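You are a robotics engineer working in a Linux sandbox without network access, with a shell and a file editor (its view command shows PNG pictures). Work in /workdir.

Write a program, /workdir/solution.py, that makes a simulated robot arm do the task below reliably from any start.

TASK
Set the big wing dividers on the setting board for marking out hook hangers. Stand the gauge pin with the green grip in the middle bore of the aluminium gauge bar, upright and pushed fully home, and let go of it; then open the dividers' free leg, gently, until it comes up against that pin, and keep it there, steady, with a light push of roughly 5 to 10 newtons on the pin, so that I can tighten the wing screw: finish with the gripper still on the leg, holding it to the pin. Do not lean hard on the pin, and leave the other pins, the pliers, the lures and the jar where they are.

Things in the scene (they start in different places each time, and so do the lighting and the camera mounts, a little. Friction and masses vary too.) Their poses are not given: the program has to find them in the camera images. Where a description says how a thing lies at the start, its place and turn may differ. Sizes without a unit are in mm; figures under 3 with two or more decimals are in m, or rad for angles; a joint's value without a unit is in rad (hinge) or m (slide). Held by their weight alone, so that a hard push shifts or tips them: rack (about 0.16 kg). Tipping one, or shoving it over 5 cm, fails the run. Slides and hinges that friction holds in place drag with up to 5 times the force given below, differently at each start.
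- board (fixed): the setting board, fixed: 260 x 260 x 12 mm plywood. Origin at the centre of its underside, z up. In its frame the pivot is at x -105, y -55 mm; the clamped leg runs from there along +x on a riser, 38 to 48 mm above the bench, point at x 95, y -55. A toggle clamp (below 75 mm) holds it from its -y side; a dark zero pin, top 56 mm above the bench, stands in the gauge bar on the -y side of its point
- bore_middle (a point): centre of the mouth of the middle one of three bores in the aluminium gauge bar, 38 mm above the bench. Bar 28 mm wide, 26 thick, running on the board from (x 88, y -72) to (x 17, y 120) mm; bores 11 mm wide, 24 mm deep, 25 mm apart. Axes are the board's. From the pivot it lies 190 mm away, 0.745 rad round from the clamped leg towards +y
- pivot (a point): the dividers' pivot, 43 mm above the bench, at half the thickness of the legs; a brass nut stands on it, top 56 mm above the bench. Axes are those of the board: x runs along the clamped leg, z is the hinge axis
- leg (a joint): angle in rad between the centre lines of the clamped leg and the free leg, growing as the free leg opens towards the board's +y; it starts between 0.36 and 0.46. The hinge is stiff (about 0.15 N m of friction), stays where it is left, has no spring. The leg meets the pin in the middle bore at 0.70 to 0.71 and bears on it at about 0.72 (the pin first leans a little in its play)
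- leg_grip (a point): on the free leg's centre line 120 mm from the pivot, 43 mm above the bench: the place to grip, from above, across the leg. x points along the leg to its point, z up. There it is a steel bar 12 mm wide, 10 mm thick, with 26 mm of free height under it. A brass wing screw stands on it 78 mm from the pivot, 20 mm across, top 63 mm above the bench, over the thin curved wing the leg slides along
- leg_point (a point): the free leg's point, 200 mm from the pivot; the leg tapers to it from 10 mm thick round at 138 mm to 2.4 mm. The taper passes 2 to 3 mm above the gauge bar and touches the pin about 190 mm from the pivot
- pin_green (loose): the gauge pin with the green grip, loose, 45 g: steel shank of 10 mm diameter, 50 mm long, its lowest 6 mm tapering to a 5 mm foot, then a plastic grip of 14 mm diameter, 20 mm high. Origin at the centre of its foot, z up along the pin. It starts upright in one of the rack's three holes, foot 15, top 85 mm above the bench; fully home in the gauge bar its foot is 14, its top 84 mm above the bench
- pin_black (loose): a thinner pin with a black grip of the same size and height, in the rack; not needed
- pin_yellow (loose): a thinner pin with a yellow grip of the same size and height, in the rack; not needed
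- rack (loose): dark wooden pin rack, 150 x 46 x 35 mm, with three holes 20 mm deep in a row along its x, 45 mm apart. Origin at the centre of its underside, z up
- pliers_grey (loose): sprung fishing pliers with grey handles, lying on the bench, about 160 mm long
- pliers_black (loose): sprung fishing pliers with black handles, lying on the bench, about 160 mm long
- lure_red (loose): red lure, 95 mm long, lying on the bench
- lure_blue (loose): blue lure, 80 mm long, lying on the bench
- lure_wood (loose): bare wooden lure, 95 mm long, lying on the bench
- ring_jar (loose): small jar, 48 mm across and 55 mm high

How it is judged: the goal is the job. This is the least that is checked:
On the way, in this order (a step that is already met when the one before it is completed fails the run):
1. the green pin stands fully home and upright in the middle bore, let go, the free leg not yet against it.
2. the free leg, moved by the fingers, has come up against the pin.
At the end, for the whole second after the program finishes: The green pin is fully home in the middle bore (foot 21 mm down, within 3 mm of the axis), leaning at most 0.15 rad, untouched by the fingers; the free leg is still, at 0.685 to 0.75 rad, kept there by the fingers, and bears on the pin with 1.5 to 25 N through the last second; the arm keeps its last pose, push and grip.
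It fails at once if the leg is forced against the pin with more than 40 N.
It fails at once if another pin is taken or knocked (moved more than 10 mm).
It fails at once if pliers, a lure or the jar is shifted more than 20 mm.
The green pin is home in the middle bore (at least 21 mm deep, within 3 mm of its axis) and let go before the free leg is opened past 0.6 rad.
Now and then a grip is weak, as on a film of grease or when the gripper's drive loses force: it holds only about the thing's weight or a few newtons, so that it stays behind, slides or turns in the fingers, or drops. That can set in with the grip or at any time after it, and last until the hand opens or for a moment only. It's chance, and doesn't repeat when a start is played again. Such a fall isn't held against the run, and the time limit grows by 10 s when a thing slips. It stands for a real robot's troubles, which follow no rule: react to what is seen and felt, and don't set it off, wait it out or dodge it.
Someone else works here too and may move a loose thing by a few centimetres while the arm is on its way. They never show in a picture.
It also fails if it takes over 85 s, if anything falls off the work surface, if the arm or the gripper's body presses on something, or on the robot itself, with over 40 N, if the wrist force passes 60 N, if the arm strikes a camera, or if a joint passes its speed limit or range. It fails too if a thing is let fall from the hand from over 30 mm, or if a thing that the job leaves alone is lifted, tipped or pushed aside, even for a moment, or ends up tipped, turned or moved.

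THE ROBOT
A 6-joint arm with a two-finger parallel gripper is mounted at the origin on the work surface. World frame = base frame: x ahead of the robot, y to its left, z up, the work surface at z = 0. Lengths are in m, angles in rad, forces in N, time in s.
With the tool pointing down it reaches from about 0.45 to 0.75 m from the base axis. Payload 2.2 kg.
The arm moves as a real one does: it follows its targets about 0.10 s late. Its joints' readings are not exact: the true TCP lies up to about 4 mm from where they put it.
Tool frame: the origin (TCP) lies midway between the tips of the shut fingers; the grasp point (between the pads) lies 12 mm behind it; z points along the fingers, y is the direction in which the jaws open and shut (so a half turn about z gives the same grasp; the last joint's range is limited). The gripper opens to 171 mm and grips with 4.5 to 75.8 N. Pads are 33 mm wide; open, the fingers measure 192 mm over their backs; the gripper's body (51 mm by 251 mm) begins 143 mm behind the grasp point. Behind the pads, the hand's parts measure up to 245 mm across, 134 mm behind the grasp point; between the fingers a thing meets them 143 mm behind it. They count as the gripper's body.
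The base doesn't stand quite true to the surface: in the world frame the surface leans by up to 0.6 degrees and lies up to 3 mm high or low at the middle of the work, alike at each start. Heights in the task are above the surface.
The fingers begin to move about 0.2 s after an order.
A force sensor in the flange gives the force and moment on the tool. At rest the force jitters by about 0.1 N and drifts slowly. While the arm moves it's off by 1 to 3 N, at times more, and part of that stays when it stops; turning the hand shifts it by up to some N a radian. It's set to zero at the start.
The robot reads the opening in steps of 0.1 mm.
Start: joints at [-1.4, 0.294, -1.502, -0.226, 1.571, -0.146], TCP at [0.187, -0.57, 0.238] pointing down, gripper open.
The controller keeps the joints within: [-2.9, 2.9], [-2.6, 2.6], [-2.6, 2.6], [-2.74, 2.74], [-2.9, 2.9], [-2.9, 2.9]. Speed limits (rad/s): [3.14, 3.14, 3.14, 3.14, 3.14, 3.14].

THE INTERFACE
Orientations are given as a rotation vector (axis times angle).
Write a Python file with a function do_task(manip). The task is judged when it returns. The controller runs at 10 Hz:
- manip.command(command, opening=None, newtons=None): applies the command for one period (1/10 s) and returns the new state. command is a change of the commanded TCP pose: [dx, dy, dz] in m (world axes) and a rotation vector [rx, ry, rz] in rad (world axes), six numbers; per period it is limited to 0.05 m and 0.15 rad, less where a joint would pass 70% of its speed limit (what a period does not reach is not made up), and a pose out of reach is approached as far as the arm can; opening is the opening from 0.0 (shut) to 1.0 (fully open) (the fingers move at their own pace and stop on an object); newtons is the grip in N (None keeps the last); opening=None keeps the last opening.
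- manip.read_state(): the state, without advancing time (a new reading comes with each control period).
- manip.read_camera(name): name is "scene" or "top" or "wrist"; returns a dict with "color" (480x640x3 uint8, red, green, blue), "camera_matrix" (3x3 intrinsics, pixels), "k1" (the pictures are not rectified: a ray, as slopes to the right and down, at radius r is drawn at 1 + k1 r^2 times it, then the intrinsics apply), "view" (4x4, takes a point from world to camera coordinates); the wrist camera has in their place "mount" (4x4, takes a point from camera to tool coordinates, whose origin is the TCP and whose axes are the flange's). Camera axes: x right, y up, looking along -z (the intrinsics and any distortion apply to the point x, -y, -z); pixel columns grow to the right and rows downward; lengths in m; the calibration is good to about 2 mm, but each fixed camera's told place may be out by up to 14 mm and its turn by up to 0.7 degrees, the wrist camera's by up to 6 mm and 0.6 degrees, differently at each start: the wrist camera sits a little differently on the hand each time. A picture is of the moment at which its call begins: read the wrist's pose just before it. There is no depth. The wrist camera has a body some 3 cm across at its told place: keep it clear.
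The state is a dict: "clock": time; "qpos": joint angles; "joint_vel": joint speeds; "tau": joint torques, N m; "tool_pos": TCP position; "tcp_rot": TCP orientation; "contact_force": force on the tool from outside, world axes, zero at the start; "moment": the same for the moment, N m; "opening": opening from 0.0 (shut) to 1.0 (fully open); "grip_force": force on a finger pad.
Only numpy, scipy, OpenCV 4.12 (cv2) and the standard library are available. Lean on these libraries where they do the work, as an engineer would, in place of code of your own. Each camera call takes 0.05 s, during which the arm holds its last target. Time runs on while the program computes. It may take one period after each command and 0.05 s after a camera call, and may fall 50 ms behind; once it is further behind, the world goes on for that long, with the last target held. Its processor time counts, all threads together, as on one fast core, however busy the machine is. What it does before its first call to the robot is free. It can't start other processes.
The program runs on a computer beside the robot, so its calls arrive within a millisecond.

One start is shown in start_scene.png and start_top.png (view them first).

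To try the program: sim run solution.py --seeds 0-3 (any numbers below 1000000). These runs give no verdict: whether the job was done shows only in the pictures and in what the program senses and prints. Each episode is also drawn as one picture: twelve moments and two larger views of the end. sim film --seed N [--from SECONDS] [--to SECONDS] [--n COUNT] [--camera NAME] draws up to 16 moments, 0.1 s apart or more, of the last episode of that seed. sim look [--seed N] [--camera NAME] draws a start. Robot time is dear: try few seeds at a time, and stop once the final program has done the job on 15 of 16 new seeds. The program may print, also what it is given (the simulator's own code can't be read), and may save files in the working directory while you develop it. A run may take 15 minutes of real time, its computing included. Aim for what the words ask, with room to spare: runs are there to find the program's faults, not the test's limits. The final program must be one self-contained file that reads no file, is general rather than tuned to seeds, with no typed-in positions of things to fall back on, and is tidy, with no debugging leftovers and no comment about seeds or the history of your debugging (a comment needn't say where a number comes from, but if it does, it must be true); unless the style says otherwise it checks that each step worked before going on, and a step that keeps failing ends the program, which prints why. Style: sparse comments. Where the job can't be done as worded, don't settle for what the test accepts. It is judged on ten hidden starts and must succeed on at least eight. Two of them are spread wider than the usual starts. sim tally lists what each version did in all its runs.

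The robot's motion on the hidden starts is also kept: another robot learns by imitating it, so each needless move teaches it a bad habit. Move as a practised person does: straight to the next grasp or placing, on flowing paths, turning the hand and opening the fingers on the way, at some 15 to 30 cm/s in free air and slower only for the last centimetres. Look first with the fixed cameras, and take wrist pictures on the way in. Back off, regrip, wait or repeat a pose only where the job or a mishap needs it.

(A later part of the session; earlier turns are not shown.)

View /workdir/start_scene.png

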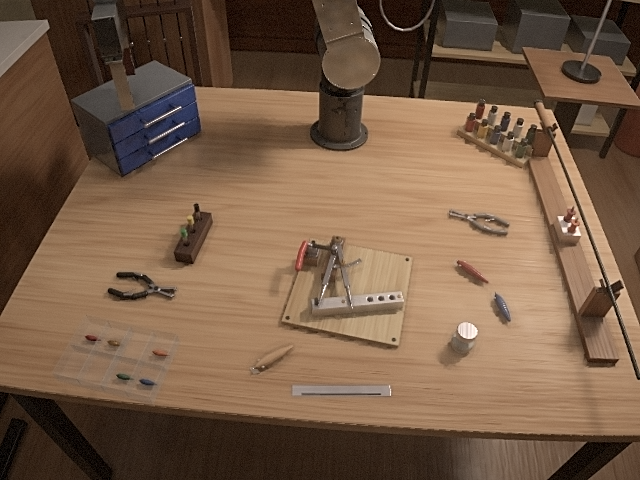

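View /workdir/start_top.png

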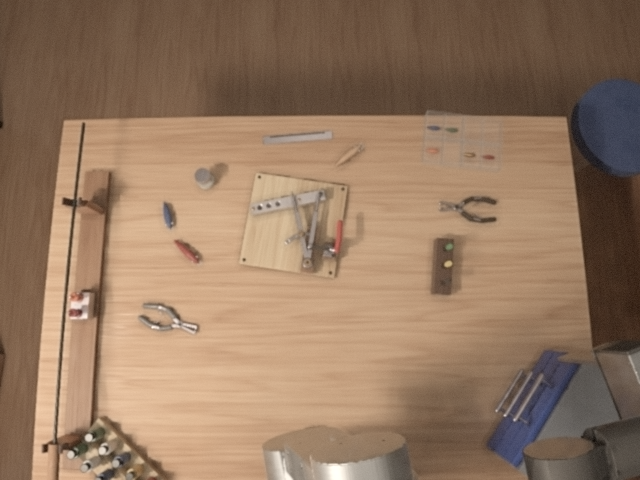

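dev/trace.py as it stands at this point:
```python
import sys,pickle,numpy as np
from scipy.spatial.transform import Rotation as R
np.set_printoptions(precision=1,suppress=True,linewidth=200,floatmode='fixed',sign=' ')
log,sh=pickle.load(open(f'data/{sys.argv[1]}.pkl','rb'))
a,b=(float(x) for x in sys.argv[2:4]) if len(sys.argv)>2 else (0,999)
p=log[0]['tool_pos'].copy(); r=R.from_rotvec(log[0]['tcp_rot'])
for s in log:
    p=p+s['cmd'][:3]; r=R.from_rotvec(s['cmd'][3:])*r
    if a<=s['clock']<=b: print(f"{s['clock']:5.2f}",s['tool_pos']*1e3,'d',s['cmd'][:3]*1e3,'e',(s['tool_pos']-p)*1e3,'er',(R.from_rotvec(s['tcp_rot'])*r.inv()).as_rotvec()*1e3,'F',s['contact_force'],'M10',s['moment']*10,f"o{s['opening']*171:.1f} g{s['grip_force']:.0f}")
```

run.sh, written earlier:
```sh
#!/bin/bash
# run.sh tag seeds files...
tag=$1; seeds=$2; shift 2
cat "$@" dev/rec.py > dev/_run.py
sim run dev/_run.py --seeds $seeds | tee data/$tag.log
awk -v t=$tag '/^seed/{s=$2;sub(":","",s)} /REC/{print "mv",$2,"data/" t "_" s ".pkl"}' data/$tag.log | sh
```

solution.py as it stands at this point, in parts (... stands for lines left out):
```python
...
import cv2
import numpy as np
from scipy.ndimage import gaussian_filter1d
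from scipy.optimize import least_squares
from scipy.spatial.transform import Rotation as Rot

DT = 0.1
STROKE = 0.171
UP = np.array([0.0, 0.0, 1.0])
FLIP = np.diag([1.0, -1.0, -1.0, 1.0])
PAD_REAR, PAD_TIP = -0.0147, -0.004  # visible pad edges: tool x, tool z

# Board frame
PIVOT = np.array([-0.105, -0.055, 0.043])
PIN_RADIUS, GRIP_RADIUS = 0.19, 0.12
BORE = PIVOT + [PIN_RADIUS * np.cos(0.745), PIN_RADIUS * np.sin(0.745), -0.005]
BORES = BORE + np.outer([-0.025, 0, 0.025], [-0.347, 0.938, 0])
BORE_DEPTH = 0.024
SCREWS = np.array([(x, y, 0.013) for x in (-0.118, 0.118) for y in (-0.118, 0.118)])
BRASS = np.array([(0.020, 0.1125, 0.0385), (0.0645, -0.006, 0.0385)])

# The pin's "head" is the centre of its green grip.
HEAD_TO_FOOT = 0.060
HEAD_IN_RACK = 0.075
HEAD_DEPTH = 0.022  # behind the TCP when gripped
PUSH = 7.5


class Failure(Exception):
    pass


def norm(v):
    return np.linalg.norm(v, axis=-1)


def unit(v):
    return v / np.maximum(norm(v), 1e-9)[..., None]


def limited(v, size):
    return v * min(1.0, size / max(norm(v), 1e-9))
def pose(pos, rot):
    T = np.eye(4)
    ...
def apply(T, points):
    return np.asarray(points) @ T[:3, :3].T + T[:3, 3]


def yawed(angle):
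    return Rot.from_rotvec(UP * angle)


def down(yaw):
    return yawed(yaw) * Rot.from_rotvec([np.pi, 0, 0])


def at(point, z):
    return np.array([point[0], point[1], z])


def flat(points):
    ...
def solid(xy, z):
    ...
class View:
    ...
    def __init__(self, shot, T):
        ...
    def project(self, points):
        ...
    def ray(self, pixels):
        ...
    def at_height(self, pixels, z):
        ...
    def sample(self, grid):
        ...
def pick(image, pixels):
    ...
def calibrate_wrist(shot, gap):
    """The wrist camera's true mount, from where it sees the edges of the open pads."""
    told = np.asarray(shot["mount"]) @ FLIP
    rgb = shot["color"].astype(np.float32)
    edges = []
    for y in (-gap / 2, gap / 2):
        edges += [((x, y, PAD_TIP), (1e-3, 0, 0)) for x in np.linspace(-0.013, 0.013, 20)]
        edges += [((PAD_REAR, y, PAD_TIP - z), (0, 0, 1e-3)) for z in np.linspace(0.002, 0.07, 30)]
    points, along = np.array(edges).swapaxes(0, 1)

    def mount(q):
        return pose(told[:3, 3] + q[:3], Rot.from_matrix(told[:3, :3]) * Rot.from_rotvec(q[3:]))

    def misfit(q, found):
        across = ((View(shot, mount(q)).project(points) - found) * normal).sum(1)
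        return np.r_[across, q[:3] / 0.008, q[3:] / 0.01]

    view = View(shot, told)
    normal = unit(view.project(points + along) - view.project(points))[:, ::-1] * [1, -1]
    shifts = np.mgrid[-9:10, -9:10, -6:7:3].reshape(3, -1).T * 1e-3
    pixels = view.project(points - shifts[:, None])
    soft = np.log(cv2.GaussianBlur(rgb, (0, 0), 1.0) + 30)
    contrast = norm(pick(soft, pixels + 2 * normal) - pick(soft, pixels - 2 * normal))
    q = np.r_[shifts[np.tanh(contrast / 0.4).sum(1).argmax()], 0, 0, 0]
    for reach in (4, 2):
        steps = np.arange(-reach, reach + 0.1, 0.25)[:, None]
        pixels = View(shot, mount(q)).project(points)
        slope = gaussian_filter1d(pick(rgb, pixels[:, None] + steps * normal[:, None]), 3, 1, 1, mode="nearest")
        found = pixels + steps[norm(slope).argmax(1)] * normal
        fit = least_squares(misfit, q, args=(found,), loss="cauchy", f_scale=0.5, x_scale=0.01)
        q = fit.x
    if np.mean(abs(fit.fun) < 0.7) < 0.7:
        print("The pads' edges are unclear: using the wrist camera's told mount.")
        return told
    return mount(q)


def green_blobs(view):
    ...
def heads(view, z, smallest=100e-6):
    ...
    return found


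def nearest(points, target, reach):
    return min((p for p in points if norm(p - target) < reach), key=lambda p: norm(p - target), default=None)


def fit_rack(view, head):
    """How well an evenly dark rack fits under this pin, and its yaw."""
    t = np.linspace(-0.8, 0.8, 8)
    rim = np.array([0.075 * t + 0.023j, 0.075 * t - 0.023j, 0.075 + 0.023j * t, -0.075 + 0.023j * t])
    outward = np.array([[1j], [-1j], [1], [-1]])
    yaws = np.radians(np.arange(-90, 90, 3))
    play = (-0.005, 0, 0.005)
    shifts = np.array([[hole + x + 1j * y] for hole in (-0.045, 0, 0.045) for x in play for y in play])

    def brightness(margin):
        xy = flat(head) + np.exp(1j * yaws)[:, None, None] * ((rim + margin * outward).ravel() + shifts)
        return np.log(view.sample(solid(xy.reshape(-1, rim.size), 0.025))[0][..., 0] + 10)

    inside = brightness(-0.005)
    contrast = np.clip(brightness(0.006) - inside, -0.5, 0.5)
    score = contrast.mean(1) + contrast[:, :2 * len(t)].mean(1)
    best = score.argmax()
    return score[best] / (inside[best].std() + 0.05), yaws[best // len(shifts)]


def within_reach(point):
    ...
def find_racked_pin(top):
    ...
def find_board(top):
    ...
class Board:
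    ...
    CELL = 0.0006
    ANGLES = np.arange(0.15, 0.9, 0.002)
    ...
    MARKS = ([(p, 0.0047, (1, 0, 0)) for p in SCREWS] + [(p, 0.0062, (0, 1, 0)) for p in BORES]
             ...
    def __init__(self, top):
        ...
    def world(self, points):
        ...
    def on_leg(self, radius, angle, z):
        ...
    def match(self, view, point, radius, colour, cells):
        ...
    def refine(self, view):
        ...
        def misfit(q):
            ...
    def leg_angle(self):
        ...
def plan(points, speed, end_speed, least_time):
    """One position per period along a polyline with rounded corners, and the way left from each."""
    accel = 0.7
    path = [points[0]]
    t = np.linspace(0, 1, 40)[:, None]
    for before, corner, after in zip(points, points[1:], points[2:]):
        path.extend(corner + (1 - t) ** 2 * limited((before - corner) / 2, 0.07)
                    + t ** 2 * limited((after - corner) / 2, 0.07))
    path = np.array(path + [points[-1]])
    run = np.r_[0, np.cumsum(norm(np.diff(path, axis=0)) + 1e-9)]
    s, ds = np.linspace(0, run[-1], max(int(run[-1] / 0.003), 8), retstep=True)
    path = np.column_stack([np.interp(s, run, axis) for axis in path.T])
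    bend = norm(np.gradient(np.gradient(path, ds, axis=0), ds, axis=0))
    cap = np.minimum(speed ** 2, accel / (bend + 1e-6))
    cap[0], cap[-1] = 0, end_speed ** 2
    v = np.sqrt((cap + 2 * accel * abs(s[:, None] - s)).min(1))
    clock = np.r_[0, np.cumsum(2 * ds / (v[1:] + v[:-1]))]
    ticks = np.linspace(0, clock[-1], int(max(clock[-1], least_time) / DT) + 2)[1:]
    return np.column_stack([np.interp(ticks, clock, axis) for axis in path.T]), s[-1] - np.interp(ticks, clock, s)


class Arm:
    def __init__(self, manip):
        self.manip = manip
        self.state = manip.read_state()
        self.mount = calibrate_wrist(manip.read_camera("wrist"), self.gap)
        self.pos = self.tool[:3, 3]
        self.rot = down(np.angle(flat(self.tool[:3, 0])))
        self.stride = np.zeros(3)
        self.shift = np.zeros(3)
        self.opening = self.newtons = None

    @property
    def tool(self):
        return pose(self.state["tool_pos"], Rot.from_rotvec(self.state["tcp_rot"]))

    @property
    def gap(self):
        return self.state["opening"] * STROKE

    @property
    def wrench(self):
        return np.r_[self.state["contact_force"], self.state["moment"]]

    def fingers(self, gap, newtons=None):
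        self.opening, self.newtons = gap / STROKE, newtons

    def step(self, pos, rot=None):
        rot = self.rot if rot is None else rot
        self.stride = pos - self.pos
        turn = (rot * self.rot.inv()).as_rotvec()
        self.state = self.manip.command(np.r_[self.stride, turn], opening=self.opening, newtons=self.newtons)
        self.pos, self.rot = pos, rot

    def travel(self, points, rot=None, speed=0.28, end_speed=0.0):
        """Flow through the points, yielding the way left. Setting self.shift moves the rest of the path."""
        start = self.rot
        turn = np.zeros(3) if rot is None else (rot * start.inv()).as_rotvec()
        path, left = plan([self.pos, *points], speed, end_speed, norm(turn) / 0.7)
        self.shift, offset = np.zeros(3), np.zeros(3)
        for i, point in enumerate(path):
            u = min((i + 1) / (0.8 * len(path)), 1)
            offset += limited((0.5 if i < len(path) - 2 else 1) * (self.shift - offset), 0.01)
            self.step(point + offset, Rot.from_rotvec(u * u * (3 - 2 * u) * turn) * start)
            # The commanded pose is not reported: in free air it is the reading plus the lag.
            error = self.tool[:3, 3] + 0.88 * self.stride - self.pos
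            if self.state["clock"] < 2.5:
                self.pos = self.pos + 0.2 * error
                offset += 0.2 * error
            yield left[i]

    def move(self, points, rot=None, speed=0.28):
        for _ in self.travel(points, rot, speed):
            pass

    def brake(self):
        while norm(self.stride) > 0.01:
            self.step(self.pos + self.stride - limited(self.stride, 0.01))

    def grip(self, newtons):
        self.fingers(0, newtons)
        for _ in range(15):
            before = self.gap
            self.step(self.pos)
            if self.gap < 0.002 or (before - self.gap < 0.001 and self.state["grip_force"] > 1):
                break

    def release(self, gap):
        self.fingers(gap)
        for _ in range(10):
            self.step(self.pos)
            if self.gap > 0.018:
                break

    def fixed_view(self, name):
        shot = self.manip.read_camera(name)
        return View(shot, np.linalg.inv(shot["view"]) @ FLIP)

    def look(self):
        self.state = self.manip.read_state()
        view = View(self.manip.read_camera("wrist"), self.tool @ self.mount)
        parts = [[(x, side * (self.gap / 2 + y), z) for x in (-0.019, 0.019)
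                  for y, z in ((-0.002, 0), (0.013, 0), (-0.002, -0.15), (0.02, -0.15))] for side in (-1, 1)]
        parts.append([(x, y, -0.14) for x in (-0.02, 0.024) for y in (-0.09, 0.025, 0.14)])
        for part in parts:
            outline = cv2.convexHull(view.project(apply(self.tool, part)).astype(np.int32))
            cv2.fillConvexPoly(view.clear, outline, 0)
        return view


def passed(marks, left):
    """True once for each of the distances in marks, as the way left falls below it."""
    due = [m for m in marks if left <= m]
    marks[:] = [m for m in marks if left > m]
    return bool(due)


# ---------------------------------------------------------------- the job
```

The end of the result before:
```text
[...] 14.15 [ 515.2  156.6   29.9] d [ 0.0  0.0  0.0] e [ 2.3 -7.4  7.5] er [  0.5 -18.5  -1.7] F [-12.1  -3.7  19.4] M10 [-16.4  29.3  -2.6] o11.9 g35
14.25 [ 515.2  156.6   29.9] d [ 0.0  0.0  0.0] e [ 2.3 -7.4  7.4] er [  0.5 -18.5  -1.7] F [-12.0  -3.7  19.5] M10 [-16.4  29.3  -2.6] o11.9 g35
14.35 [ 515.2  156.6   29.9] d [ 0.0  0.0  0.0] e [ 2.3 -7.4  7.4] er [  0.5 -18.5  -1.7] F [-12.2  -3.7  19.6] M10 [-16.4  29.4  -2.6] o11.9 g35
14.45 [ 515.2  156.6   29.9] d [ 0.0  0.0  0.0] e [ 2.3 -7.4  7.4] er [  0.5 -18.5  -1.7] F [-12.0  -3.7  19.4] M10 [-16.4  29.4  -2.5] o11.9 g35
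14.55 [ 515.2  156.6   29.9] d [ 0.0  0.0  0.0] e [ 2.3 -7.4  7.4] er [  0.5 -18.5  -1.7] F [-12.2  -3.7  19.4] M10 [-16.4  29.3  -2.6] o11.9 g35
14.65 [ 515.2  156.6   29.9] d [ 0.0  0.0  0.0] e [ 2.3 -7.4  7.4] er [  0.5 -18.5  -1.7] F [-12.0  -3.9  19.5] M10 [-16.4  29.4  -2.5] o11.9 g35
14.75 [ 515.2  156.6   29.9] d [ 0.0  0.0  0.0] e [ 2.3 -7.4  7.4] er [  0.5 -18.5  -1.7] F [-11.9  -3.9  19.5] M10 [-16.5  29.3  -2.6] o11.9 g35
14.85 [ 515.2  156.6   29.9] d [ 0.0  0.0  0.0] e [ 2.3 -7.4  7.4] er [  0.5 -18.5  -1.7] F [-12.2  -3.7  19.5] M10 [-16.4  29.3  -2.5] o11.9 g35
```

```bash
cd /workdir; cat > dev/leg.py <<'E'
import sys,pickle; sys.path.insert(0,'.')
from solution import *
np.set_printoptions(precision=2,suppress=True,linewidth=200,floatmode='fixed',sign=' ')
for n,bore,yaw,t0 in(('p2_2',(.5697,.2012),-.2092,9.7),('p2_3',(.6014,.061),.035,9.5)):
    log,sh=pickle.load(open(f'data/{n}.pkl','rb'))
    z=None;last=None
    for s in log:
        if s['clock']<t0: continue
        w=np.r_[s['contact_force'],s['moment']]
        if z is None: z=np.mean([np.r_[u['contact_force'],u['moment']] for u in log if t0<u['clock']<t0+.3],0)
        R=Rot.from_rotvec(s['tcp_rot']); ps=np.angle(flat(R.apply([1,0,0])))
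        f=yawed(-ps).apply((w-z)[:3]); m=yawed(-ps).apply((w-z)[3:])
        piv=complex(*bore)+flat(PIVOT-BORE)*np.exp(1j*yaw); d=flat(s['tool_pos'])-piv
        if not s['cmd'].any() and round(s['clock']*10-.5)%5 and s['clock']>t0+1: continue
        print(f"{s['clock']:.2f} a={np.angle(d)-yaw:.4f} yaw={ps-yaw:.3f} r={abs(d)*1e3:.1f}",f,m,f"tauF={-(f[1]*.12+m[2]):.2f} tauM={-(m[0]/.3*.12+m[2]):.2f} o{s['opening']*171:.1f} g{s['grip_force']:.0f}")
E
python3 dev/leg.py | awk 'NR<14 || (NR>14 && NR<56 && NR%4==0) || NR>=56'; python3 dev/trace.py p2_3 6.3 8 | cut -c1-175
```

View /workdir/pics/film_6_3.png

```text
9.75 a=0.4382 yaw=0.434 r=120.0 [ 0.17  0.02 -0.24] [ 0.02  0.01  0.00] tauF=-0.01 tauM=-0.01 o30.1 g0
9.85 a=0.4358 yaw=0.434 r=121.4 [ 0.08 -0.03  0.61] [-0.02 -0.02  0.00] tauF=0.00 tauM=0.01 o30.1 g0
9.95 a=0.4359 yaw=0.434 r=121.2 [-0.25  0.01 -0.37] [-0.00  0.01 -0.01] tauF=0.01 tauM=0.01 o22.2 g0
10.05 a=0.4229 yaw=0.433 r=121.1 [ 1.54 -3.06 -1.03] [-0.57 -0.47  0.09] tauF=0.28 tauM=0.14 o11.9 g35
10.15 a=0.4236 yaw=0.434 r=121.1 [ 0.09 -2.76  1.22] [-0.56 -0.02  0.13] tauF=0.21 tauM=0.10 o11.9 g35
10.25 a=0.4254 yaw=0.437 r=121.2 [-1.56 -3.71  4.12] [-0.55  0.39 -0.09] tauF=0.53 tauM=0.31 o11.9 g35
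10.35 a=0.4438 yaw=0.455 r=121.1 [-2.75 -3.24  6.51] [-0.70  0.78  0.02] tauF=0.37 tauM=0.26 o11.9 g35
10.45 a=0.4635 yaw=0.475 r=121.1 [-3.55 -3.47  7.71] [-0.74  1.00  0.04] tauF=0.38 tauM=0.26 o11.9 g35
10.55 a=0.4831 yaw=0.495 r=121.1 [-4.36 -3.33  8.97] [-0.72  1.25  0.02] tauF=0.38 tauM=0.27 o11.9 g35
10.65 a=0.5027 yaw=0.514 r=121.0 [-5.17 -3.14 10.67] [-0.67  1.65 -0.00] tauF=0.38 tauM=0.27 o11.9 g35
10.75 a=0.5222 yaw=0.534 r=121.0 [-7.25 -2.99 13.24] [-0.59  2.11 -0.04] tauF=0.40 tauM=0.27 o11.9 g35
11.05 a=0.5407 yaw=0.553 r=121.0 [-9.84 -3.18 16.11] [-0.53  2.63 -0.08] tauF=0.46 tauM=0.29 o11.9 g35
11.55 a=0.5408 yaw=0.553 r=121.0 [-9.84 -3.03 16.41] [-0.52  2.65 -0.08] tauF=0.44 tauM=0.29 o11.9 g35
12.85 a=0.5443 yaw=0.558 r=121.0 [-10.56  -2.24  18.05] [-0.39  2.84 -0.17] tauF=0.44 tauM=0.33 o11.9 g35
13.25 a=0.6196 yaw=0.633 r=120.9 [-12.07  -0.80  19.81] [-0.28  3.25 -0.20] tauF=0.29 tauM=0.31 o11.9 g35
14.55 a=0.6581 yaw=0.672 r=120.8 [-13.16  -1.01  19.58] [-0.15  3.35 -0.25] tauF=0.37 tauM=0.31 o11.9 g35
9.85 a=0.3699 yaw=0.377 r=120.8 [ 0.80 -1.57 -1.17] [-0.27 -0.27 -0.12] tauF=0.31 tauM=0.23 o11.9 g35
10.25 a=0.4108 yaw=0.419 r=120.7 [ 0.62 -2.26  0.90] [-0.24 -0.25 -0.18] tauF=0.45 tauM=0.28 o11.9 g35
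10.65 a=0.4906 yaw=0.499 r=120.6 [-1.35 -1.20  3.68] [-0.20  0.06 -0.19] tauF=0.33 tauM=0.27 o11.9 g35
11.55 a=0.5491 yaw=0.558 r=120.5 [-1.52 -1.43  5.45] [-0.15  0.19 -0.21] tauF=0.38 tauM=0.27 o11.9 g35
13.05 a=0.5693 yaw=0.579 r=120.5 [-1.83 -0.85  6.48] [-0.00  0.32 -0.28] tauF=0.39 tauM=0.29 o11.9 g35
13.45 a=0.6484 yaw=0.658 r=120.4 [-2.71 -0.89  6.91] [ 0.00  0.37 -0.29] tauF=0.40 tauM=0.29 o11.9 g35
13.85 a=0.6792 yaw=0.690 r=120.4 [-3.25 -0.93  6.96] [ 0.03  0.40 -0.32] tauF=0.43 tauM=0.30 o11.9 g35
14.25 a=0.6950 yaw=0.705 r=120.4 [-2.90 -0.25  6.86] [ 0.07  0.42 -0.32] tauF=0.35 tauM=0.29 o11.9 g35
14.35 a=0.6991 yaw=0.709 r=120.4 [-2.93 -0.86  6.83] [ 0.07  0.42 -0.33] tauF=0.43 tauM=0.30 o11.9 g35
14.45 a=0.7031 yaw=0.713 r=120.4 [-3.15 -0.47  6.77] [ 0.08  0.43 -0.32] tauF=0.38 tauM=0.29 o11.9 g35
14.55 a=0.7069 yaw=0.717 r=120.4 [-3.25 -0.43  6.70] [ 0.02  0.40 -0.33] tauF=0.39 tauM=0.32 o11.9 g35
14.65 a=0.7100 yaw=0.721 r=120.3 [-2.93 -1.38  5.48] [-0.20  0.24 -0.39] tauF=0.55 tauM=0.47 o11.9 g35
14.75 a=0.7119 yaw=0.724 r=120.3 [-1.15 -2.57  3.31] [-0.71 -0.10 -0.49] tauF=0.80 tauM=0.77 o11.9 g35
14.85 a=0.7137 yaw=0.728 r=120.3 [-0.43 -5.12  2.17] [-1.33 -0.43 -0.62] tauF=1.24 tauM=1.15 o11.9 g35
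14.95 a=0.7154 yaw=0.731 r=120.3 [ 1.44 -7.34 -0.13] [-1.98 -0.78 -0.72] tauF=1.60 tauM=1.51 o11.9 g35
15.05 a=0.7169 yaw=0.735 r=120.3 [ 2.19 -9.90 -3.11] [-2.62 -1.20 -0.78] tauF=1.97 tauM=1.83 o12.0 g35
15.15 a=0.7181 yaw=0.738 r=120.3 [  4.61 -12.29  -5.43] [-3.27 -1.63 -0.86] tauF=2.34 tauM=2.17 o12.0 g35
15.25 a=0.7192 yaw=0.742 r=120.3 [  6.06 -14.54  -8.45] [-3.95 -2.10 -0.90] tauF=2.65 tauM=2.48 o12.0 g35
15.35 a=0.7204 yaw=0.745 r=120.2 [  7.88 -17.15 -11.68] [-4.63 -2.54 -0.96] tauF=3.02 tauM=2.81 o12.1 g35
15.55 a=0.7218 yaw=0.748 r=120.2 [  8.86 -18.95 -13.55] [-5.03 -2.80 -1.00] tauF=3.27 tauM=3.01 o12.1 g35
16.05 a=0.7220 yaw=0.748 r=120.2 [  8.79 -18.91 -13.22] [-4.98 -2.78 -0.99] tauF=3.26 tauM=2.99 o12.1 g35
16.55 a=0.7220 yaw=0.748 r=120.2 [  8.77 -18.85 -13.11] [-4.98 -2.78 -0.99] tauF=3.25 tauM=2.98 o12.1 g35
 6.30 [ 601.3   59.9   87.8] d [ 0.0  0.0 -6.2] e [ 0.1 -6.6 12.0] er [  4.3 -11.5  -1.4] F [-3.6 -0.3 -2.0] M10 [ 0.3  0.7  0.0] o13.4 g20
 6.40 [ 601.7   59.8   81.8] d [ 0.0  0.0 -2.0] e [ 0.5 -6.7  8.0] er [  4.2 -12.6  -1.6] F [-3.0 -0.0 -2.2] M10 [-0.1  0.7 -0.0] o13.4 g20
 6.50 [ 603.1   60.1   81.1] d [ 0.0  0.0 -2.0] e [ 1.9 -6.4  9.3] er [  4.1 -17.1  -0.9] F [-3.3 -0.3 -0.3] M10 [ 0.2  0.4  0.0] o13.4 g20
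 6.60 [ 603.5   60.3   79.8] d [ 0.0  0.0 -2.0] e [ 2.3 -6.2 10.0] er [  4.0 -18.6  -0.5] F [-3.0 -0.2  0.6] M10 [ 0.1  0.5 -0.0] o13.4 g20
 6.70 [ 602.8   60.6   77.0] d [ 0.0  0.0 -2.5] e [ 1.7 -5.9  9.7] er [  4.2 -17.0  -0.2] F [-3.5  0.0 -0.5] M10 [ 0.1  0.7  0.0] o13.4 g20
 6.80 [ 602.5   60.7   74.0] d [ 0.0  0.0 -2.5] e [ 1.4 -5.8  9.2] er [  4.4 -16.1  -0.1] F [-3.3 -0.7 -1.1] M10 [ 0.1  0.5  0.0] o13.4 g20
 6.90 [ 602.4   60.6   71.3] d [ 0.0  0.0 -2.5] e [ 1.3 -5.9  9.0] er [  4.1 -15.8  -0.2] F [-3.1 -0.9 -1.1] M10 [-1.1  0.1  0.0] o13.4 g20
 7.00 [ 602.3   60.6   68.6] d [ 0.0  0.0 -2.5] e [ 1.2 -5.9  8.9] er [  4.1 -15.5  -0.1] F [-2.7 -1.2 -0.4] M10 [-1.2 -0.1  0.0] o13.4 g20
 7.10 [ 602.3   60.6   66.1] d [ 0.0  0.0 -2.5] e [ 1.1 -5.9  8.8] er [  4.1 -15.4  -0.1] F [-2.7 -1.2 -0.6] M10 [-1.7 -0.3  0.0] o13.4 g20
 7.20 [ 602.3   60.6   63.6] d [ 0.0  0.0 -2.5] e [ 1.1 -5.8  8.8] er [  4.2 -15.4  -0.0] F [-2.7 -1.3 -0.6] M10 [-2.0 -0.5 -0.0] o13.4 g20
 7.30 [ 602.3   60.7   61.0] d [ 0.0  0.0 -2.5] e [ 1.1 -5.8  8.8] er [  4.2 -15.4  -0.1] F [-2.9 -1.4 -1.0] M10 [-2.1 -0.4  0.1] o13.4 g20
 7.40 [ 602.2   60.7   58.5] d [ 0.0  0.0 -2.5] e [ 1.1 -5.8  8.7] er [  4.3 -15.2  -0.0] F [-3.2 -1.3 -1.0] M10 [-2.3 -0.5  0.0] o13.4 g20
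 7.50 [ 602.2   60.7   56.0] d [ 0.0  0.0 -2.5] e [ 1.1 -5.7  8.7] er [  4.4 -15.2  -0.0] F [-2.3 -1.5 -0.7] M10 [-2.5 -0.5 -0.0] o13.4 g20
 7.60 [ 603.8   60.9   55.5] d [ 0.0  0.0 -1.0] e [ 2.6 -5.6  9.2] er [  4.5 -19.4   0.2] F [-6.3 -1.7 10.2] M10 [-1.9 10.3  0.0] o13.4 g20
 7.70 [ 604.4   60.9   55.3] d [ 0.0  0.0  0.0] e [ 3.3 -5.6  9.1] er [  4.6 -21.3   0.2] F [-7.5 -1.3 12.2] M10 [-1.2 13.7 -0.0] o13.4 g20
 7.80 [ 604.5   61.0   55.3] d [ 0.0  0.0  0.0] e [ 3.4 -5.5  9.1] er [  4.6 -21.7   0.3] F [-7.5 -1.3 12.2] M10 [-1.2 14.3 -0.0] o13.4 g20
 7.90 [ 602.0   61.4   52.4] d [ 0.0  0.0  0.0] e [ 0.8 -5.1  6.1] er [  5.8 -14.9   0.3] F [-4.4 -1.0 -1.0] M10 [-0.0  1.4 -0.1] o21.2 g0
 8.00 [ 601.7   61.4   52.3] d [ 0.0  0.0  3.5] e [ 0.5 -5.1  2.6] er [  5.9 -13.9   1.0] F [-2.7 -0.6 -0.1] M10 [ 0.1 -0.2  0.1] o28.8 g0
```

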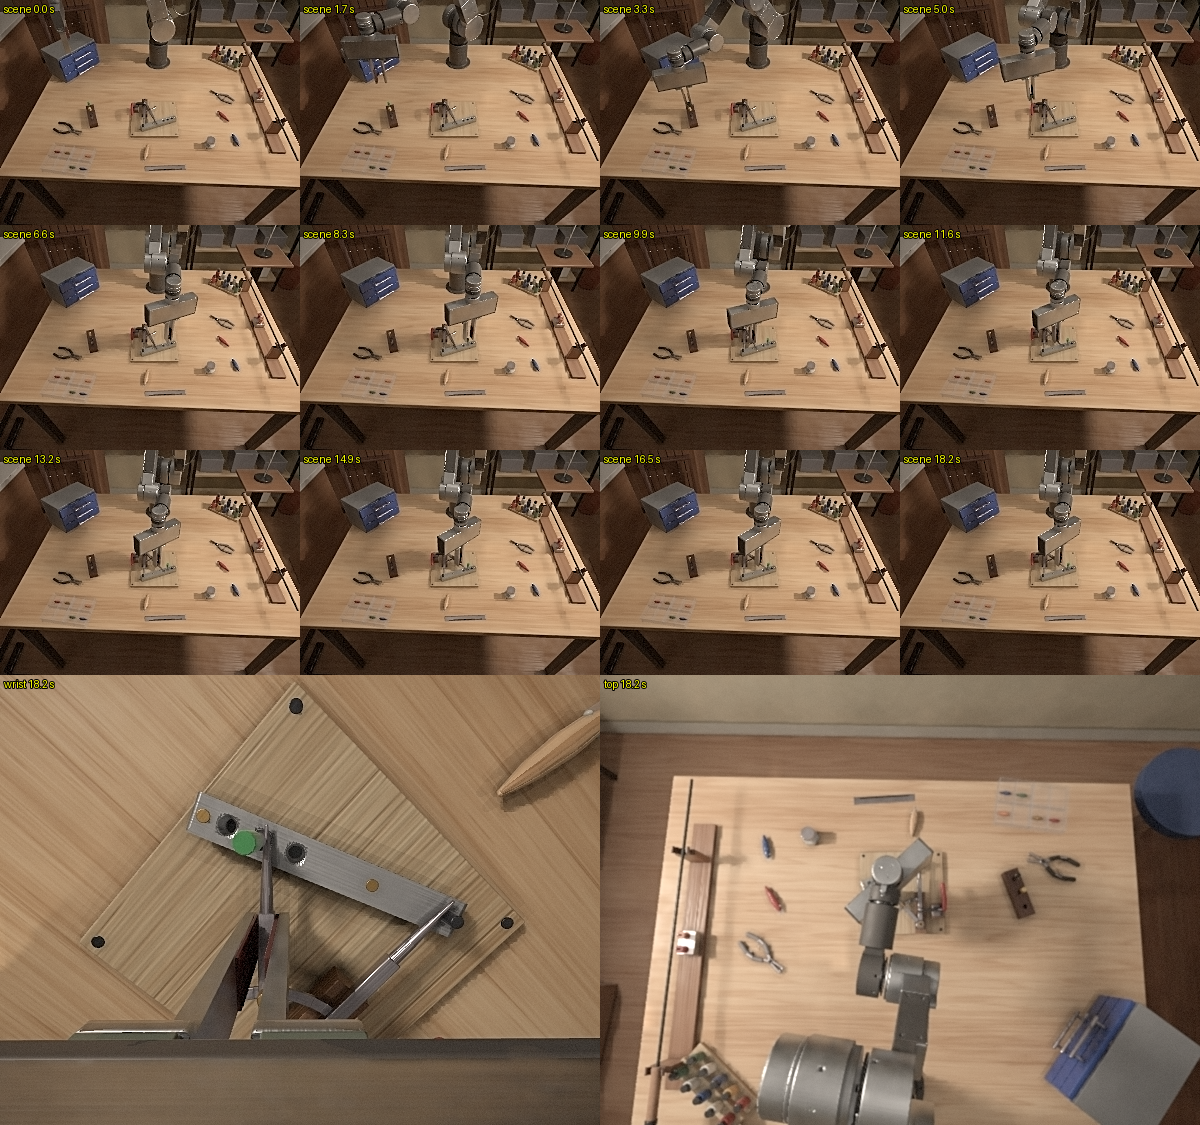

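```bash
cd /workdir; cat > dev/t6.py <<'E'
import sys,pickle; sys.path.insert(0,'.')
from solution import *
np.set_printoptions(precision=4,suppress=True,linewidth=200)
Q=[];T=[]
for n in('p1_0','p1_1','p2_2','p2_3'):
    log,sh=pickle.load(open(f'data/{n}.pkl','rb'))
    Q+=[s['qpos'] for s in log]; T+=[pose(s['tool_pos'],Rot.from_rotvec(s['tcp_rot'])) for s in log]
    W=[s for s in sh if s['name']=='wrist']; M=calibrate_wrist(W[0],.171)
    V=[View(s,pose(s['state']['tool_pos'],Rot.from_rotvec(s['state']['tcp_rot']))@M) for s in W]
    def tri(vs):
        A=[];b=[]
        for v in vs:
            p=min(heads(v,.075),key=lambda p:norm(p-v.at_height(np.array([290.,220]),.075))); r=unit(p-v.eye); P=np.eye(3)-np.outer(r,r); A.append(P);b.append(P@v.eye)
        return np.linalg.solve(sum(A),sum(b))
    print(n,'rack',tri(V[1:5]),tri(V[1:4]))
    if n[1]=='2': print(' seated',tri(V[-4:-1]),tri([V[-4],V[-2]]),tri([V[-4],V[-3]]))
    for s in W:
        if s['state']['opening']*171>15 or s['state']['opening']*171<12.5: continue
        v=View(s,M); b=min(green_blobs(v),key=lambda b:norm(b.mean(0)-v.project(np.array([0,0,-.02]))))
        zs=np.arange(-.04,.02,.001); ring=solid(.007*np.exp(1j*np.linspace(0,6.28,30)),0)
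        lo=[v.project(ring+UP*(z-.01))[:,1].max() for z in zs]; hi=[v.project(ring+UP*(z+.01))[:,1].min() for z in zs]
        print('  ',len(b),zs[abs(np.array(lo)-b[:,1].max()).argmin()].round(4),zs[abs(np.array(hi)-b[:,1].min()).argmin()].round(4))
Q=np.array(Q);T=np.array(T);print(Q.min(0),Q.max(0))
pitch=np.arcsin(T[:,0,2]*np.cos(Q[:,0])+T[:,1,2]*np.sin(Q[:,0])); print('pitch',np.linalg.lstsq(np.c_[Q[:,1:5],np.ones(len(Q))],pitch,rcond=None)[:2])
side=np.arcsin(-T[:,0,2]*np.sin(Q[:,0])+T[:,1,2]*np.cos(Q[:,0])); print('side',np.linalg.lstsq(np.c_[Q[:,4],np.ones(len(Q))],side,rcond=None)[:2])
p=flat(T[:,:3,3])*np.exp(-1j*Q[:,0]); print('lat',np.linalg.lstsq(np.c_[side,np.ones(len(Q))],p.imag,rcond=None)[:2])
for sg in(1,-1):
  a=Q[:,1];b=a+sg*Q[:,2]
  X=np.c_[np.sin(a),np.cos(a),np.sin(b),np.cos(b),pitch,np.ones(len(Q))]
  print(sg,np.linalg.lstsq(X,np.c_[p.real,T[:,2,3]],rcond=None)[:2])
E
python3 dev/t6.py
```

```text
p1_0 rack [ 0.5701 -0.3402  0.074 ] [ 0.5701 -0.3402  0.0741]
   331 -0.011 -0.023
   310 -0.011 -0.023
   273 -0.01 -0.027
   220 -0.01 -0.034
   155 -0.011 -0.036
   149 -0.011 -0.038
   153 -0.01 -0.039
   155 -0.01 -0.039
   37 0.008 -0.038
p1_1 rack [ 0.4849 -0.1983  0.076 ] [ 0.485  -0.1983  0.0759]
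   270 -0.008 -0.016
   259 -0.008 -0.018
   242 -0.008 -0.02
   379 -0.013 -0.018
   368 -0.014 -0.018
   349 -0.014 -0.016
   308 -0.013 -0.02
   297 -0.013 -0.02
   313 -0.013 -0.02
p2_2 rack [ 0.51   -0.3025  0.0767] [ 0.51   -0.3023  0.0767]
 seated [0.5708 0.2017 0.0766] [0.5709 0.2019 0.0763] [0.5689 0.2019 0.0699]
   164 -0.012 -0.04
   116 -0.014 -0.04
   105 -0.016 -0.04
   16 -0.014 -0.04
p2_3 rack [ 0.532  -0.3878  0.074 ] [ 0.5319 -0.3878  0.0742]
 seated [0.602  0.06   0.0777] [0.6024 0.0599 0.0778] [0.6019 0.0599 0.077 ]
   244 -0.016 -0.04
   273 -0.019 -0.031
   242 -0.016 -0.038
   244 -0.016 -0.038
[-1.4004 -0.0042 -2.1107 -1.0225  1.5658 -1.1353] [ 0.2181  0.7362 -1.312  -0.2202  1.58   -0.0089]
pitch (array([-1.    ,  1.    , -1.    , -0.    ,  1.5708]), array([0.]))
side (array([ 1.    , -1.5708]), array([0.]))
lat (array([0.3176, 0.0874]), array([0.]))
1 (array([[-0.0036, -0.3834],
       [ 0.1282,  0.5504],
       [ 0.0761,  0.0521],
       [ 0.1663,  0.2229],
       [ 0.4304,  0.1092],
       [ 0.4976, -0.2153]]), array([0.0131, 0.0108]))
-1 (array([[ 0.3147, -0.    ],
       [ 0.    ,  0.3146],
       [ 0.2872, -0.0001],
       [-0.    ,  0.2872],
       [ 0.3169,  0.2237],
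       [ 0.2223,  0.0018]]), array([0., 0.]))
```

```bash
cd /workdir; python3 - <<'E'
s=open('solution.py').read()
s=s.replace("PAD_REAR, PAD_TIP = -0.0147, -0.004  # visible pad edges: tool x, tool z","PAD_REAR, PAD_MIDDLE, PAD_TIP = -0.0147, 0.0007, -0.004  # the pads as they are seen: tool x, y, z\nFLANGE_TO_TCP = 0.29")
s=s.replace("for y in (-gap / 2, gap / 2):","for y in (PAD_MIDDLE - gap / 2, PAD_MIDDLE + gap / 2):")
s=s.replace('''def down(yaw):
    return yawed(yaw) * Rot.from_rotvec([np.pi, 0, 0])
''','''def hand(attitude):
    """Tool orientation for (yaw, tilt): pointing down, then tilted to point along its heading."""
    return Rot.from_euler("ZXY", [attitude[0], np.pi, attitude[1]])
''')
s=s.replace("accel = 0.7","accel = 0.5")
a=s.index("class Arm:"); b=s.index("    def fixed_view")
s=s[:a]+'''class Arm:
    def __init__(self, manip):
        self.manip = manip
        self.state = manip.read_state()
        self.mount = calibrate_wrist(manip.read_camera("wrist"), self.gap)
        self.pos = self.tcp
        self.attitude = np.array([np.angle(flat(self.tool[:3, 0])), 0.0])
        self.stride, self.shift, self.zero = np.zeros(3), np.zeros(3), np.zeros(6)
        self.opening = self.newtons = None
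        self.synced = False
        self.wrenches = [np.zeros(6)]

    @property
    def tcp(self):
        return np.array(self.state["tool_pos"])

    @property
    def tool(self):
        return pose(self.tcp, Rot.from_rotvec(self.state["tcp_rot"]))

    @property
    def gap(self):
        return self.state["opening"] * STROKE

    @property
    def wrench(self):
        return self.wrenches[-1] - self.zero

    def tare(self):
        self.zero = np.mean(self.wrenches[-3:], axis=0)

    def force(self, beyond_tcp):
        """Force on a point of the tool's axis. Across the axis the moment gives it with far less noise."""
        axis = self.tool[:3, 2]
        return axis * (self.wrench[:3] @ axis) + np.cross(self.wrench[3:], axis) / (FLANGE_TO_TCP + beyond_tcp)

    def bumped(self):
        return self.wrenches[-1][2] - np.median(self.wrenches[-9:], axis=0)[2] > 9

    def fingers(self, gap, newtons=None):
        self.opening, self.newtons = gap / STROKE, newtons

    def step(self, pos, attitude=None):
        attitude = self.attitude if attitude is None else np.array(attitude)
        turn = (hand(attitude) * hand(self.attitude).inv()).as_rotvec()
        self.stride, self.pos, self.attitude = pos - self.pos, pos, attitude
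        self.state = self.manip.command(np.r_[self.stride, turn], opening=self.opening, newtons=self.newtons)
        self.wrenches.append(np.r_[self.state["contact_force"], self.state["moment"]])

    def travel(self, points, attitude=None, speed=0.28, end_speed=0.0):
        """Flow through the points, yielding the way left. Setting self.shift moves the rest of the path."""
        start = self.attitude
        turn = np.zeros(2) if attitude is None else attitude - start
        path, left = plan([self.pos, *points], speed, end_speed, norm(turn) / 0.65)
        self.shift, offset = np.zeros(3), np.zeros(3)
        for i, point in enumerate(path):
            u = min((i + 1) / (0.8 * len(path)), 1)
            offset += limited((self.shift - offset) * max(0.3, 1 / (len(path) - i)), 0.008)
            self.step(point + offset, start + u * u * (3 - 2 * u) * turn)
            if not self.synced:  # the commanded place is not reported: it is the reading plus the lag
                error = 0.2 * (self.tcp + 0.9 * self.stride - self.pos)
                self.pos, offset = self.pos + error, offset + error
            yield left[i]

    def move(self, points, attitude=None, speed=0.28):
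        for _ in self.travel(points, attitude, speed):
            pass

    def brake(self):
        while norm(self.stride) > 0.01:
            self.step(self.pos + self.stride - limited(self.stride, 0.01))

    def grip(self, newtons):
        """Shut the fingers, zeroing place and force while they are still free."""
        self.fingers(0, newtons)
        readings = []
        for _ in range(15):
            before = self.gap
            self.step(self.pos)
            if self.gap > 0.018:
                readings.append(self.tcp)
                self.pos, self.synced = np.mean(readings[-2:], axis=0), True
                self.tare()
            elif before - self.gap < 0.001:
                break
        return 0.008 < self.gap < 0.016

    def release(self, gap):
        self.fingers(gap)
        for _ in range(10):
            if self.gap > 0.018:
                break
            self.step(self.pos)

'''+s[b:]
s=s.replace('''def fit_rack(view, head):''','''def triangulate(sights):
    """The point nearest to the lines of sight, given as (eye, point on the line)."""
    across = [np.eye(3) - np.outer(unit(p - eye), unit(p - eye)) for eye, p in sights]
    return np.linalg.lstsq(np.vstack(across), np.hstack([a @ p for a, (_, p) in zip(across, sights)]))[0]


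def fit_rack(view, head):''')
s+='''
class Job:
    def __init__(self, manip):
        self.arm = Arm(manip)
        self.top = self.arm.fixed_view("top")
        self.scene = self.arm.fixed_view("scene")
        self.board = Board(self.top)

    def run(self):
        head, yaw = find_racked_pin(self.top)
        axis = -UP
        for _ in range(5):
            try:
                if head is None:
                    head, axis = self.search_pin()
                held = self.take_pin(head, axis, yaw)
                self.seat_pin(self.carry_pin(*held))
                angle = self.reach_leg()
                break
            except Mishap as mishap:
                print(f"Mishap: {mishap}.")
                head, axis = mishap.head, -UP
        else:
            raise Failure("the pin could not be stood in its bore")
        for _ in range(4):
            try:
                return self.open_leg(angle)
            except Mishap as mishap:
                print(f"Mishap: {mishap}.")
                angle = self.let_go_of_leg()
        raise Failure("the leg could not be held against the pin")

    def take_pin(self, head, axis, yaw):
        """Grip the pin; returns where its head was, and its foot and axis in the tool frame."""
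        arm = self.arm
        attitude = np.array([yaw, 0.0])
        approach = hand(attitude).apply(UP)
        arm.fingers(0.04)
        for _ in range(4):
            aim, marks = head, [0.24, 0.14, 0.08]
            goal = head + HEAD_DEPTH * approach
            above = goal - min(0.118, max(0.065, (goal - arm.pos) @ approach)) * approach
            for left in arm.travel([above, goal], attitude):
                if left < 0.06 and arm.bumped():
                    arm.move([arm.pos - 0.06 * approach])
                    raise Mishap("the fingers met something on the way to the pin")
                if passed(marks, left):
                    seen = nearest(heads(arm.look(), head[2]), head, 0.1)
                    if left <= 0.08 and (seen is None or norm(seen - head) > 0.008):
                        break
                    if seen is not None:
                        head, arm.shift = seen, seen - aim
            else:
                seen = nearest(heads(arm.look(), head[2]), head, 0.1)
                if seen is not None and norm(seen - head) < 0.005:
                    break
                arm.move([arm.pos - 0.065 * approach])
            arm.brake()
            if seen is None:
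                raise Mishap("the pin is no longer where it was")
            head = seen
        else:
            raise Mishap("the pin keeps moving")
        if not arm.grip(20):
            raise Mishap("the fingers missed the pin")
        foot = apply(np.linalg.inv(arm.tool), seen + HEAD_TO_FOOT * axis) * [1, 0, 1]
        return seen, foot

    def carry_pin(self, head, foot):
        """Bring the pin's foot just above the bore; returns the foot's offset from the TCP."""
        arm, board = self.arm, self.board
        attitude = np.array([board.yaw + 0.41, 0.0])
        foot = hand(attitude).apply(foot)
        aim, marks = board.world(BORE), [0.27, 0.17, 0.11, 0.06]
        goal = aim - foot + 0.007 * UP
        for left in arm.travel([at(arm.pos, 0.16), at(goal, 0.16), goal], attitude, end_speed=0.03):
            if arm.gap < 0.008:
                arm.brake()
                arm.release(0.04)
                raise Mishap("the pin slipped out of the fingers")
            if left < 0.05 and arm.bumped():
                arm.move([arm.tcp + 0.008 * UP])
                break
            if passed(marks, left):
                board.refine(arm.look())
                arm.shift = board.world(BORE) - aim
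        if not board.sightings:
            raise Failure("the wrist camera can't make out the board")
        return foot

    def press_down(self, floor):
        """Lower the pin, giving way sideways, until it bears on something or the TCP is well below floor."""
        arm = self.arm
        while arm.pos[2] > floor - 0.012:
            force = arm.force(0.03)
            if force[2] > 7 or arm.gap < 0.008:
                break
            sink = 0.001 if force[2] > 3.5 or arm.pos[2] < floor + 0.004 else 0.0025
            arm.step(arm.pos + limited(at(force, 0) * 1e-4, 0.0005) - sink * UP)

    def hemmed_in(self):
        """Whether the pin, eased off what it stands on, has a wall beside it."""
        arm = self.arm
        start = at(arm.pos, arm.tcp[2] + 0.003)
        arm.move([start])
        arm.step(start)
        side, before = arm.tool[:3, 1], arm.force(0.03)
        for i in range(1, 8):
            arm.step(start + 0.001 * i * side)
            if (before - arm.force(0.03)) @ side > 2:
                arm.move([start])
                return True
        return False

    def seat_pin(self, foot):
        arm = self.arm
        home = self.board.world(BORE) - BORE_DEPTH * UP - foot
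        for miss in (0, 4, -4, 8, -8, 4j, -4j, 12, -12):
            if miss:
                spot = solid(flat(home) + 0.001 * miss * np.exp(1j * arm.attitude[0]), arm.tcp[2] + 0.006)
                arm.move([at(arm.pos, spot[2]), spot])
            arm.tare()
            self.press_down(home[2])
            print("DBG stop", arm.tcp - home, arm.force(0.03))
            if arm.gap < 0.008 or arm.tcp[2] < home[2] + 0.009 or self.hemmed_in():
                arm.fingers(0.03)
                arm.step(at(arm.pos, arm.tcp[2]))
                return arm.release(0.03)
        raise Failure("the pin does not go into the bore")

    def reach_leg(self):
        """Go over to the free leg, checking on the way that the pin stands home."""
        arm, board = self.arm, self.board
        angle = board.leg_angle()
        goal = board.on_leg(GRIP_RADIUS, angle, LEG_TCP)
        seated = board.world(BORE) + (HEAD_TO_FOOT - BORE_DEPTH) * UP
        sights, marks = [], [0.17, 0.09, 0.055]
        for left in arm.travel([at(arm.pos, 0.11), at(goal, 0.11), goal], [board.yaw + angle, 0]):
            if left < 0.04 and arm.bumped():
                arm.move([at(arm.pos, 0.11)])
                raise Mishap("the fingers met something on the way to the leg")
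            if passed(marks, left):
                view = arm.look()
                seen = nearest(heads(view, seated[2]), seated, 0.012)
                if seen is not None:
                    sights.append((view.eye, seen))
                    print("DBG seen", seen - seated, triangulate(sights) - seated)
                if not marks and (seen is None or norm(seen - seated) > 0.006):
                    arm.brake()
                    raise Mishap("the pin does not stand in the middle bore")
        return angle

    def open_leg(self, angle):
        """Swing the leg about its pivot, giving way along it and in height, until it bears on the pin."""
        arm, board = self.arm, self.board
        if not arm.grip(35):
            raise Mishap("the fingers did not close on the leg")
        width = arm.gap
        give = arm.pos - board.on_leg(GRIP_RADIUS, angle, LEG_TCP)
        drags, rate, steady = [], 0.0, 0
        for _ in range(120):
            along = solid(np.exp(1j * (board.yaw + angle)), 0.0)
            force = arm.force(LEG_TCP - PIVOT[2])
            torque = -(GRIP_RADIUS * np.cross(along, force)[2] + arm.wrench[5])
            if rate and angle < 0.695:
                drags.append(torque)
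                self.drag = np.median(drags[-6:])
            push = (torque - self.drag) / PIN_RADIUS if rate else 0
            if arm.gap > width + 0.0015 or arm.state["grip_force"] < 15:
                raise Mishap("the grip on the leg gave way")
            if torque > 3 or angle > 0.78:
                raise Mishap("the leg did not meet the pin where it should")
            steady = steady + 1 if abs(push - PUSH) < 0.7 else 0
            if steady == 4:
                return print(f"The leg bears on the pin with about {push:.1f} N.", "DBG", angle, self.drag, force, give)
            if angle < 0.695:
                rate = min(rate + 0.012, 0.03, max(0.4 * (0.70 - angle), 0.004))
            else:
                rate = np.clip(0.0007 * (PUSH - push), -0.004, 0.004)
            angle += rate
            give += limited(1.2e-5 * (along * (force @ along) + UP * force[2]), 0.0003)
            arm.step(board.on_leg(GRIP_RADIUS, angle, LEG_TCP) + give, [board.yaw + angle, 0])
        raise Mishap("the push on the pin did not settle")

    def search_pin(self):
        arm = self.arm
        arm.fingers(0.1)
        arm.move([at(arm.pos, 0.2)])
        arm.look(); arm.fixed_view("top"); arm.fixed_view("scene")
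        raise Failure("todo")

    def let_go_of_leg(self):
        raise Failure("todo")


def do_task(manip):
    try:
        Job(manip).run()
    except Failure as failure:
        print(f"Stopped: {failure}.")
'''
s=s.replace('''class Failure(Exception):
    pass
''','''class Failure(Exception):
    """The job can't go on."""


class Mishap(Exception):
    """A step went wrong and may be tried again."""
    head = None
''').replace("PUSH = 7.5","LEG_TCP = 0.030  # height of the TCP on the leg\nPUSH = 7.2")
open('solution.py','w').write(s)
E
dev/run.sh a 4-9 solution.py | grep -v -e drawn -e REC
```

```text
seed 4: ran (15.4 s)
  peaks (forces smoothed over 0.04 s; joint_speed as a share of its limit): {'wrist_N': 12.6, 'joint_speed': 0.18}
  printed:
    DBG stop [ 0.0014 -0.0001  0.0037] [-3.0998 -1.8453 10.2798]
    DBG seen [-0.0024 -0.0016  0.    ] [-0.0864  0.0069 -0.2481]
    DBG seen [-0.0016  0.0003 -0.    ] [ 0.0001 -0.0017  0.0081]
    DBG seen [-0.0015  0.0008 -0.    ] [-0.0001 -0.0016  0.008 ]
    The leg bears on the pin with about 7.0 N. DBG 0.7367094306978016 0.09394208095404394 [ 8.2704 -2.6193 -0.7461] [0.0011 0.0008 0.0011]
seed 5: ran (15.8 s)
  peaks (forces smoothed over 0.04 s; joint_speed as a share of its limit): {'wrist_N': 11.44, 'joint_speed': 0.19}
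  printed:
    DBG stop [0.0014 0.0007 0.0045] [-0.7672 -0.7538  8.1558]
    DBG seen [-0.0013 -0.001  -0.    ] [-0.0778 -0.0013 -0.2359]
    DBG seen [-0.0006  0.001  -0.    ] [ 0.0011 -0.0008  0.0078]
    DBG seen [-0.0005  0.0009 -0.    ] [ 0.0006 -0.0008  0.0063]
    The leg bears on the pin with about 7.0 N. DBG 0.7413664200411448 0.40591591700972707 [ 8.7893 -4.4743 -1.7238] [0.0011 0.0009 0.0012]
seed 6: ran (15.0 s)
  peaks (forces smoothed over 0.04 s; joint_speed as a share of its limit): {'wrist_N': 13.39, 'joint_speed': 0.19}
  printed:
    DBG stop [0.0016 0.0004 0.0047] [-2.0808 -1.0873  9.5532]
    DBG seen [-0.0005 -0.0004  0.    ] [-0.1    -0.0092 -0.2724]
    DBG seen [-0.0003 -0.0001 -0.    ] [ 0.     -0.0003  0.0016]
    DBG seen [-0.0008  0.0002  0.    ] [-0.0003 -0.0002  0.0011]
    The leg bears on the pin with about 7.0 N. DBG 0.7340312759990482 0.13617591119621142 [ 9.238  -1.6933 -2.1575] [0.0012 0.0006 0.0013]
seed 7: ran (15.5 s)
  peaks (forces smoothed over 0.04 s; joint_speed as a share of its limit): {'wrist_N': 13.09, 'joint_speed': 0.28}
  printed:
    DBG stop [0.0018 0.0006 0.003 ] [-2.4742 -1.3466 10.0027]
    DBG seen [-0.0004 -0.0005  0.    ] [-0.091   0.0027 -0.2584]
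    DBG seen [-0.0001  0.0005  0.    ] [ 0.0008 -0.0004  0.004 ]
    DBG seen [0.    0.001 0.   ] [ 0.0009 -0.0004  0.0045]
    The leg bears on the pin with about 6.9 N. DBG 0.7400645202448417 0.37339533621256116 [ 9.4569 -3.1262 -1.6129] [0.0013 0.0012 0.001 ]
seed 8: ran (14.8 s)
  peaks (forces smoothed over 0.04 s; joint_speed as a share of its limit): {'wrist_N': 12.61, 'joint_speed': 0.23}
  printed:
    DBG stop [0.0013 0.0003 0.0034] [-3.0036 -1.522  10.5944]
    DBG seen [-0.0011 -0.0019  0.    ] [-0.0958 -0.0255 -0.2585]
    DBG seen [-0.0018 -0.0016 -0.    ] [-0.0017 -0.0018 -0.0008]
    DBG seen [-0.0015 -0.0009  0.    ] [-0.0008 -0.0016  0.0022]
    The leg bears on the pin with about 6.8 N. DBG 0.7326033249411467 0.5557402087524869 [10.6605 -4.2197 -4.4512] [0.0004 0.0005 0.0005]
seed 9: ran (15.1 s)
  peaks (forces smoothed over 0.04 s; joint_speed as a share of its limit): {'wrist_N': 11.49, 'joint_speed': 0.22}
  printed:
    DBG stop [ 0.0007  0.0002 -0.0041] [-2.234  -0.0178  8.0777]
    DBG seen [-0.0021 -0.0022  0.    ] [-0.0922 -0.03   -0.2572]
    DBG seen [-0.0019 -0.0015 -0.    ] [-0.0011 -0.0019  0.0029]
    DBG seen [-0.0014 -0.001   0.    ] [-0.0007 -0.0018  0.0039]
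    The leg bears on the pin with about 6.8 N. DBG 0.7294772217661455 0.32816203973768854 [10.0289 -3.0184 -3.8897] [0.0006 0.0006 0.0009]
6 run
```

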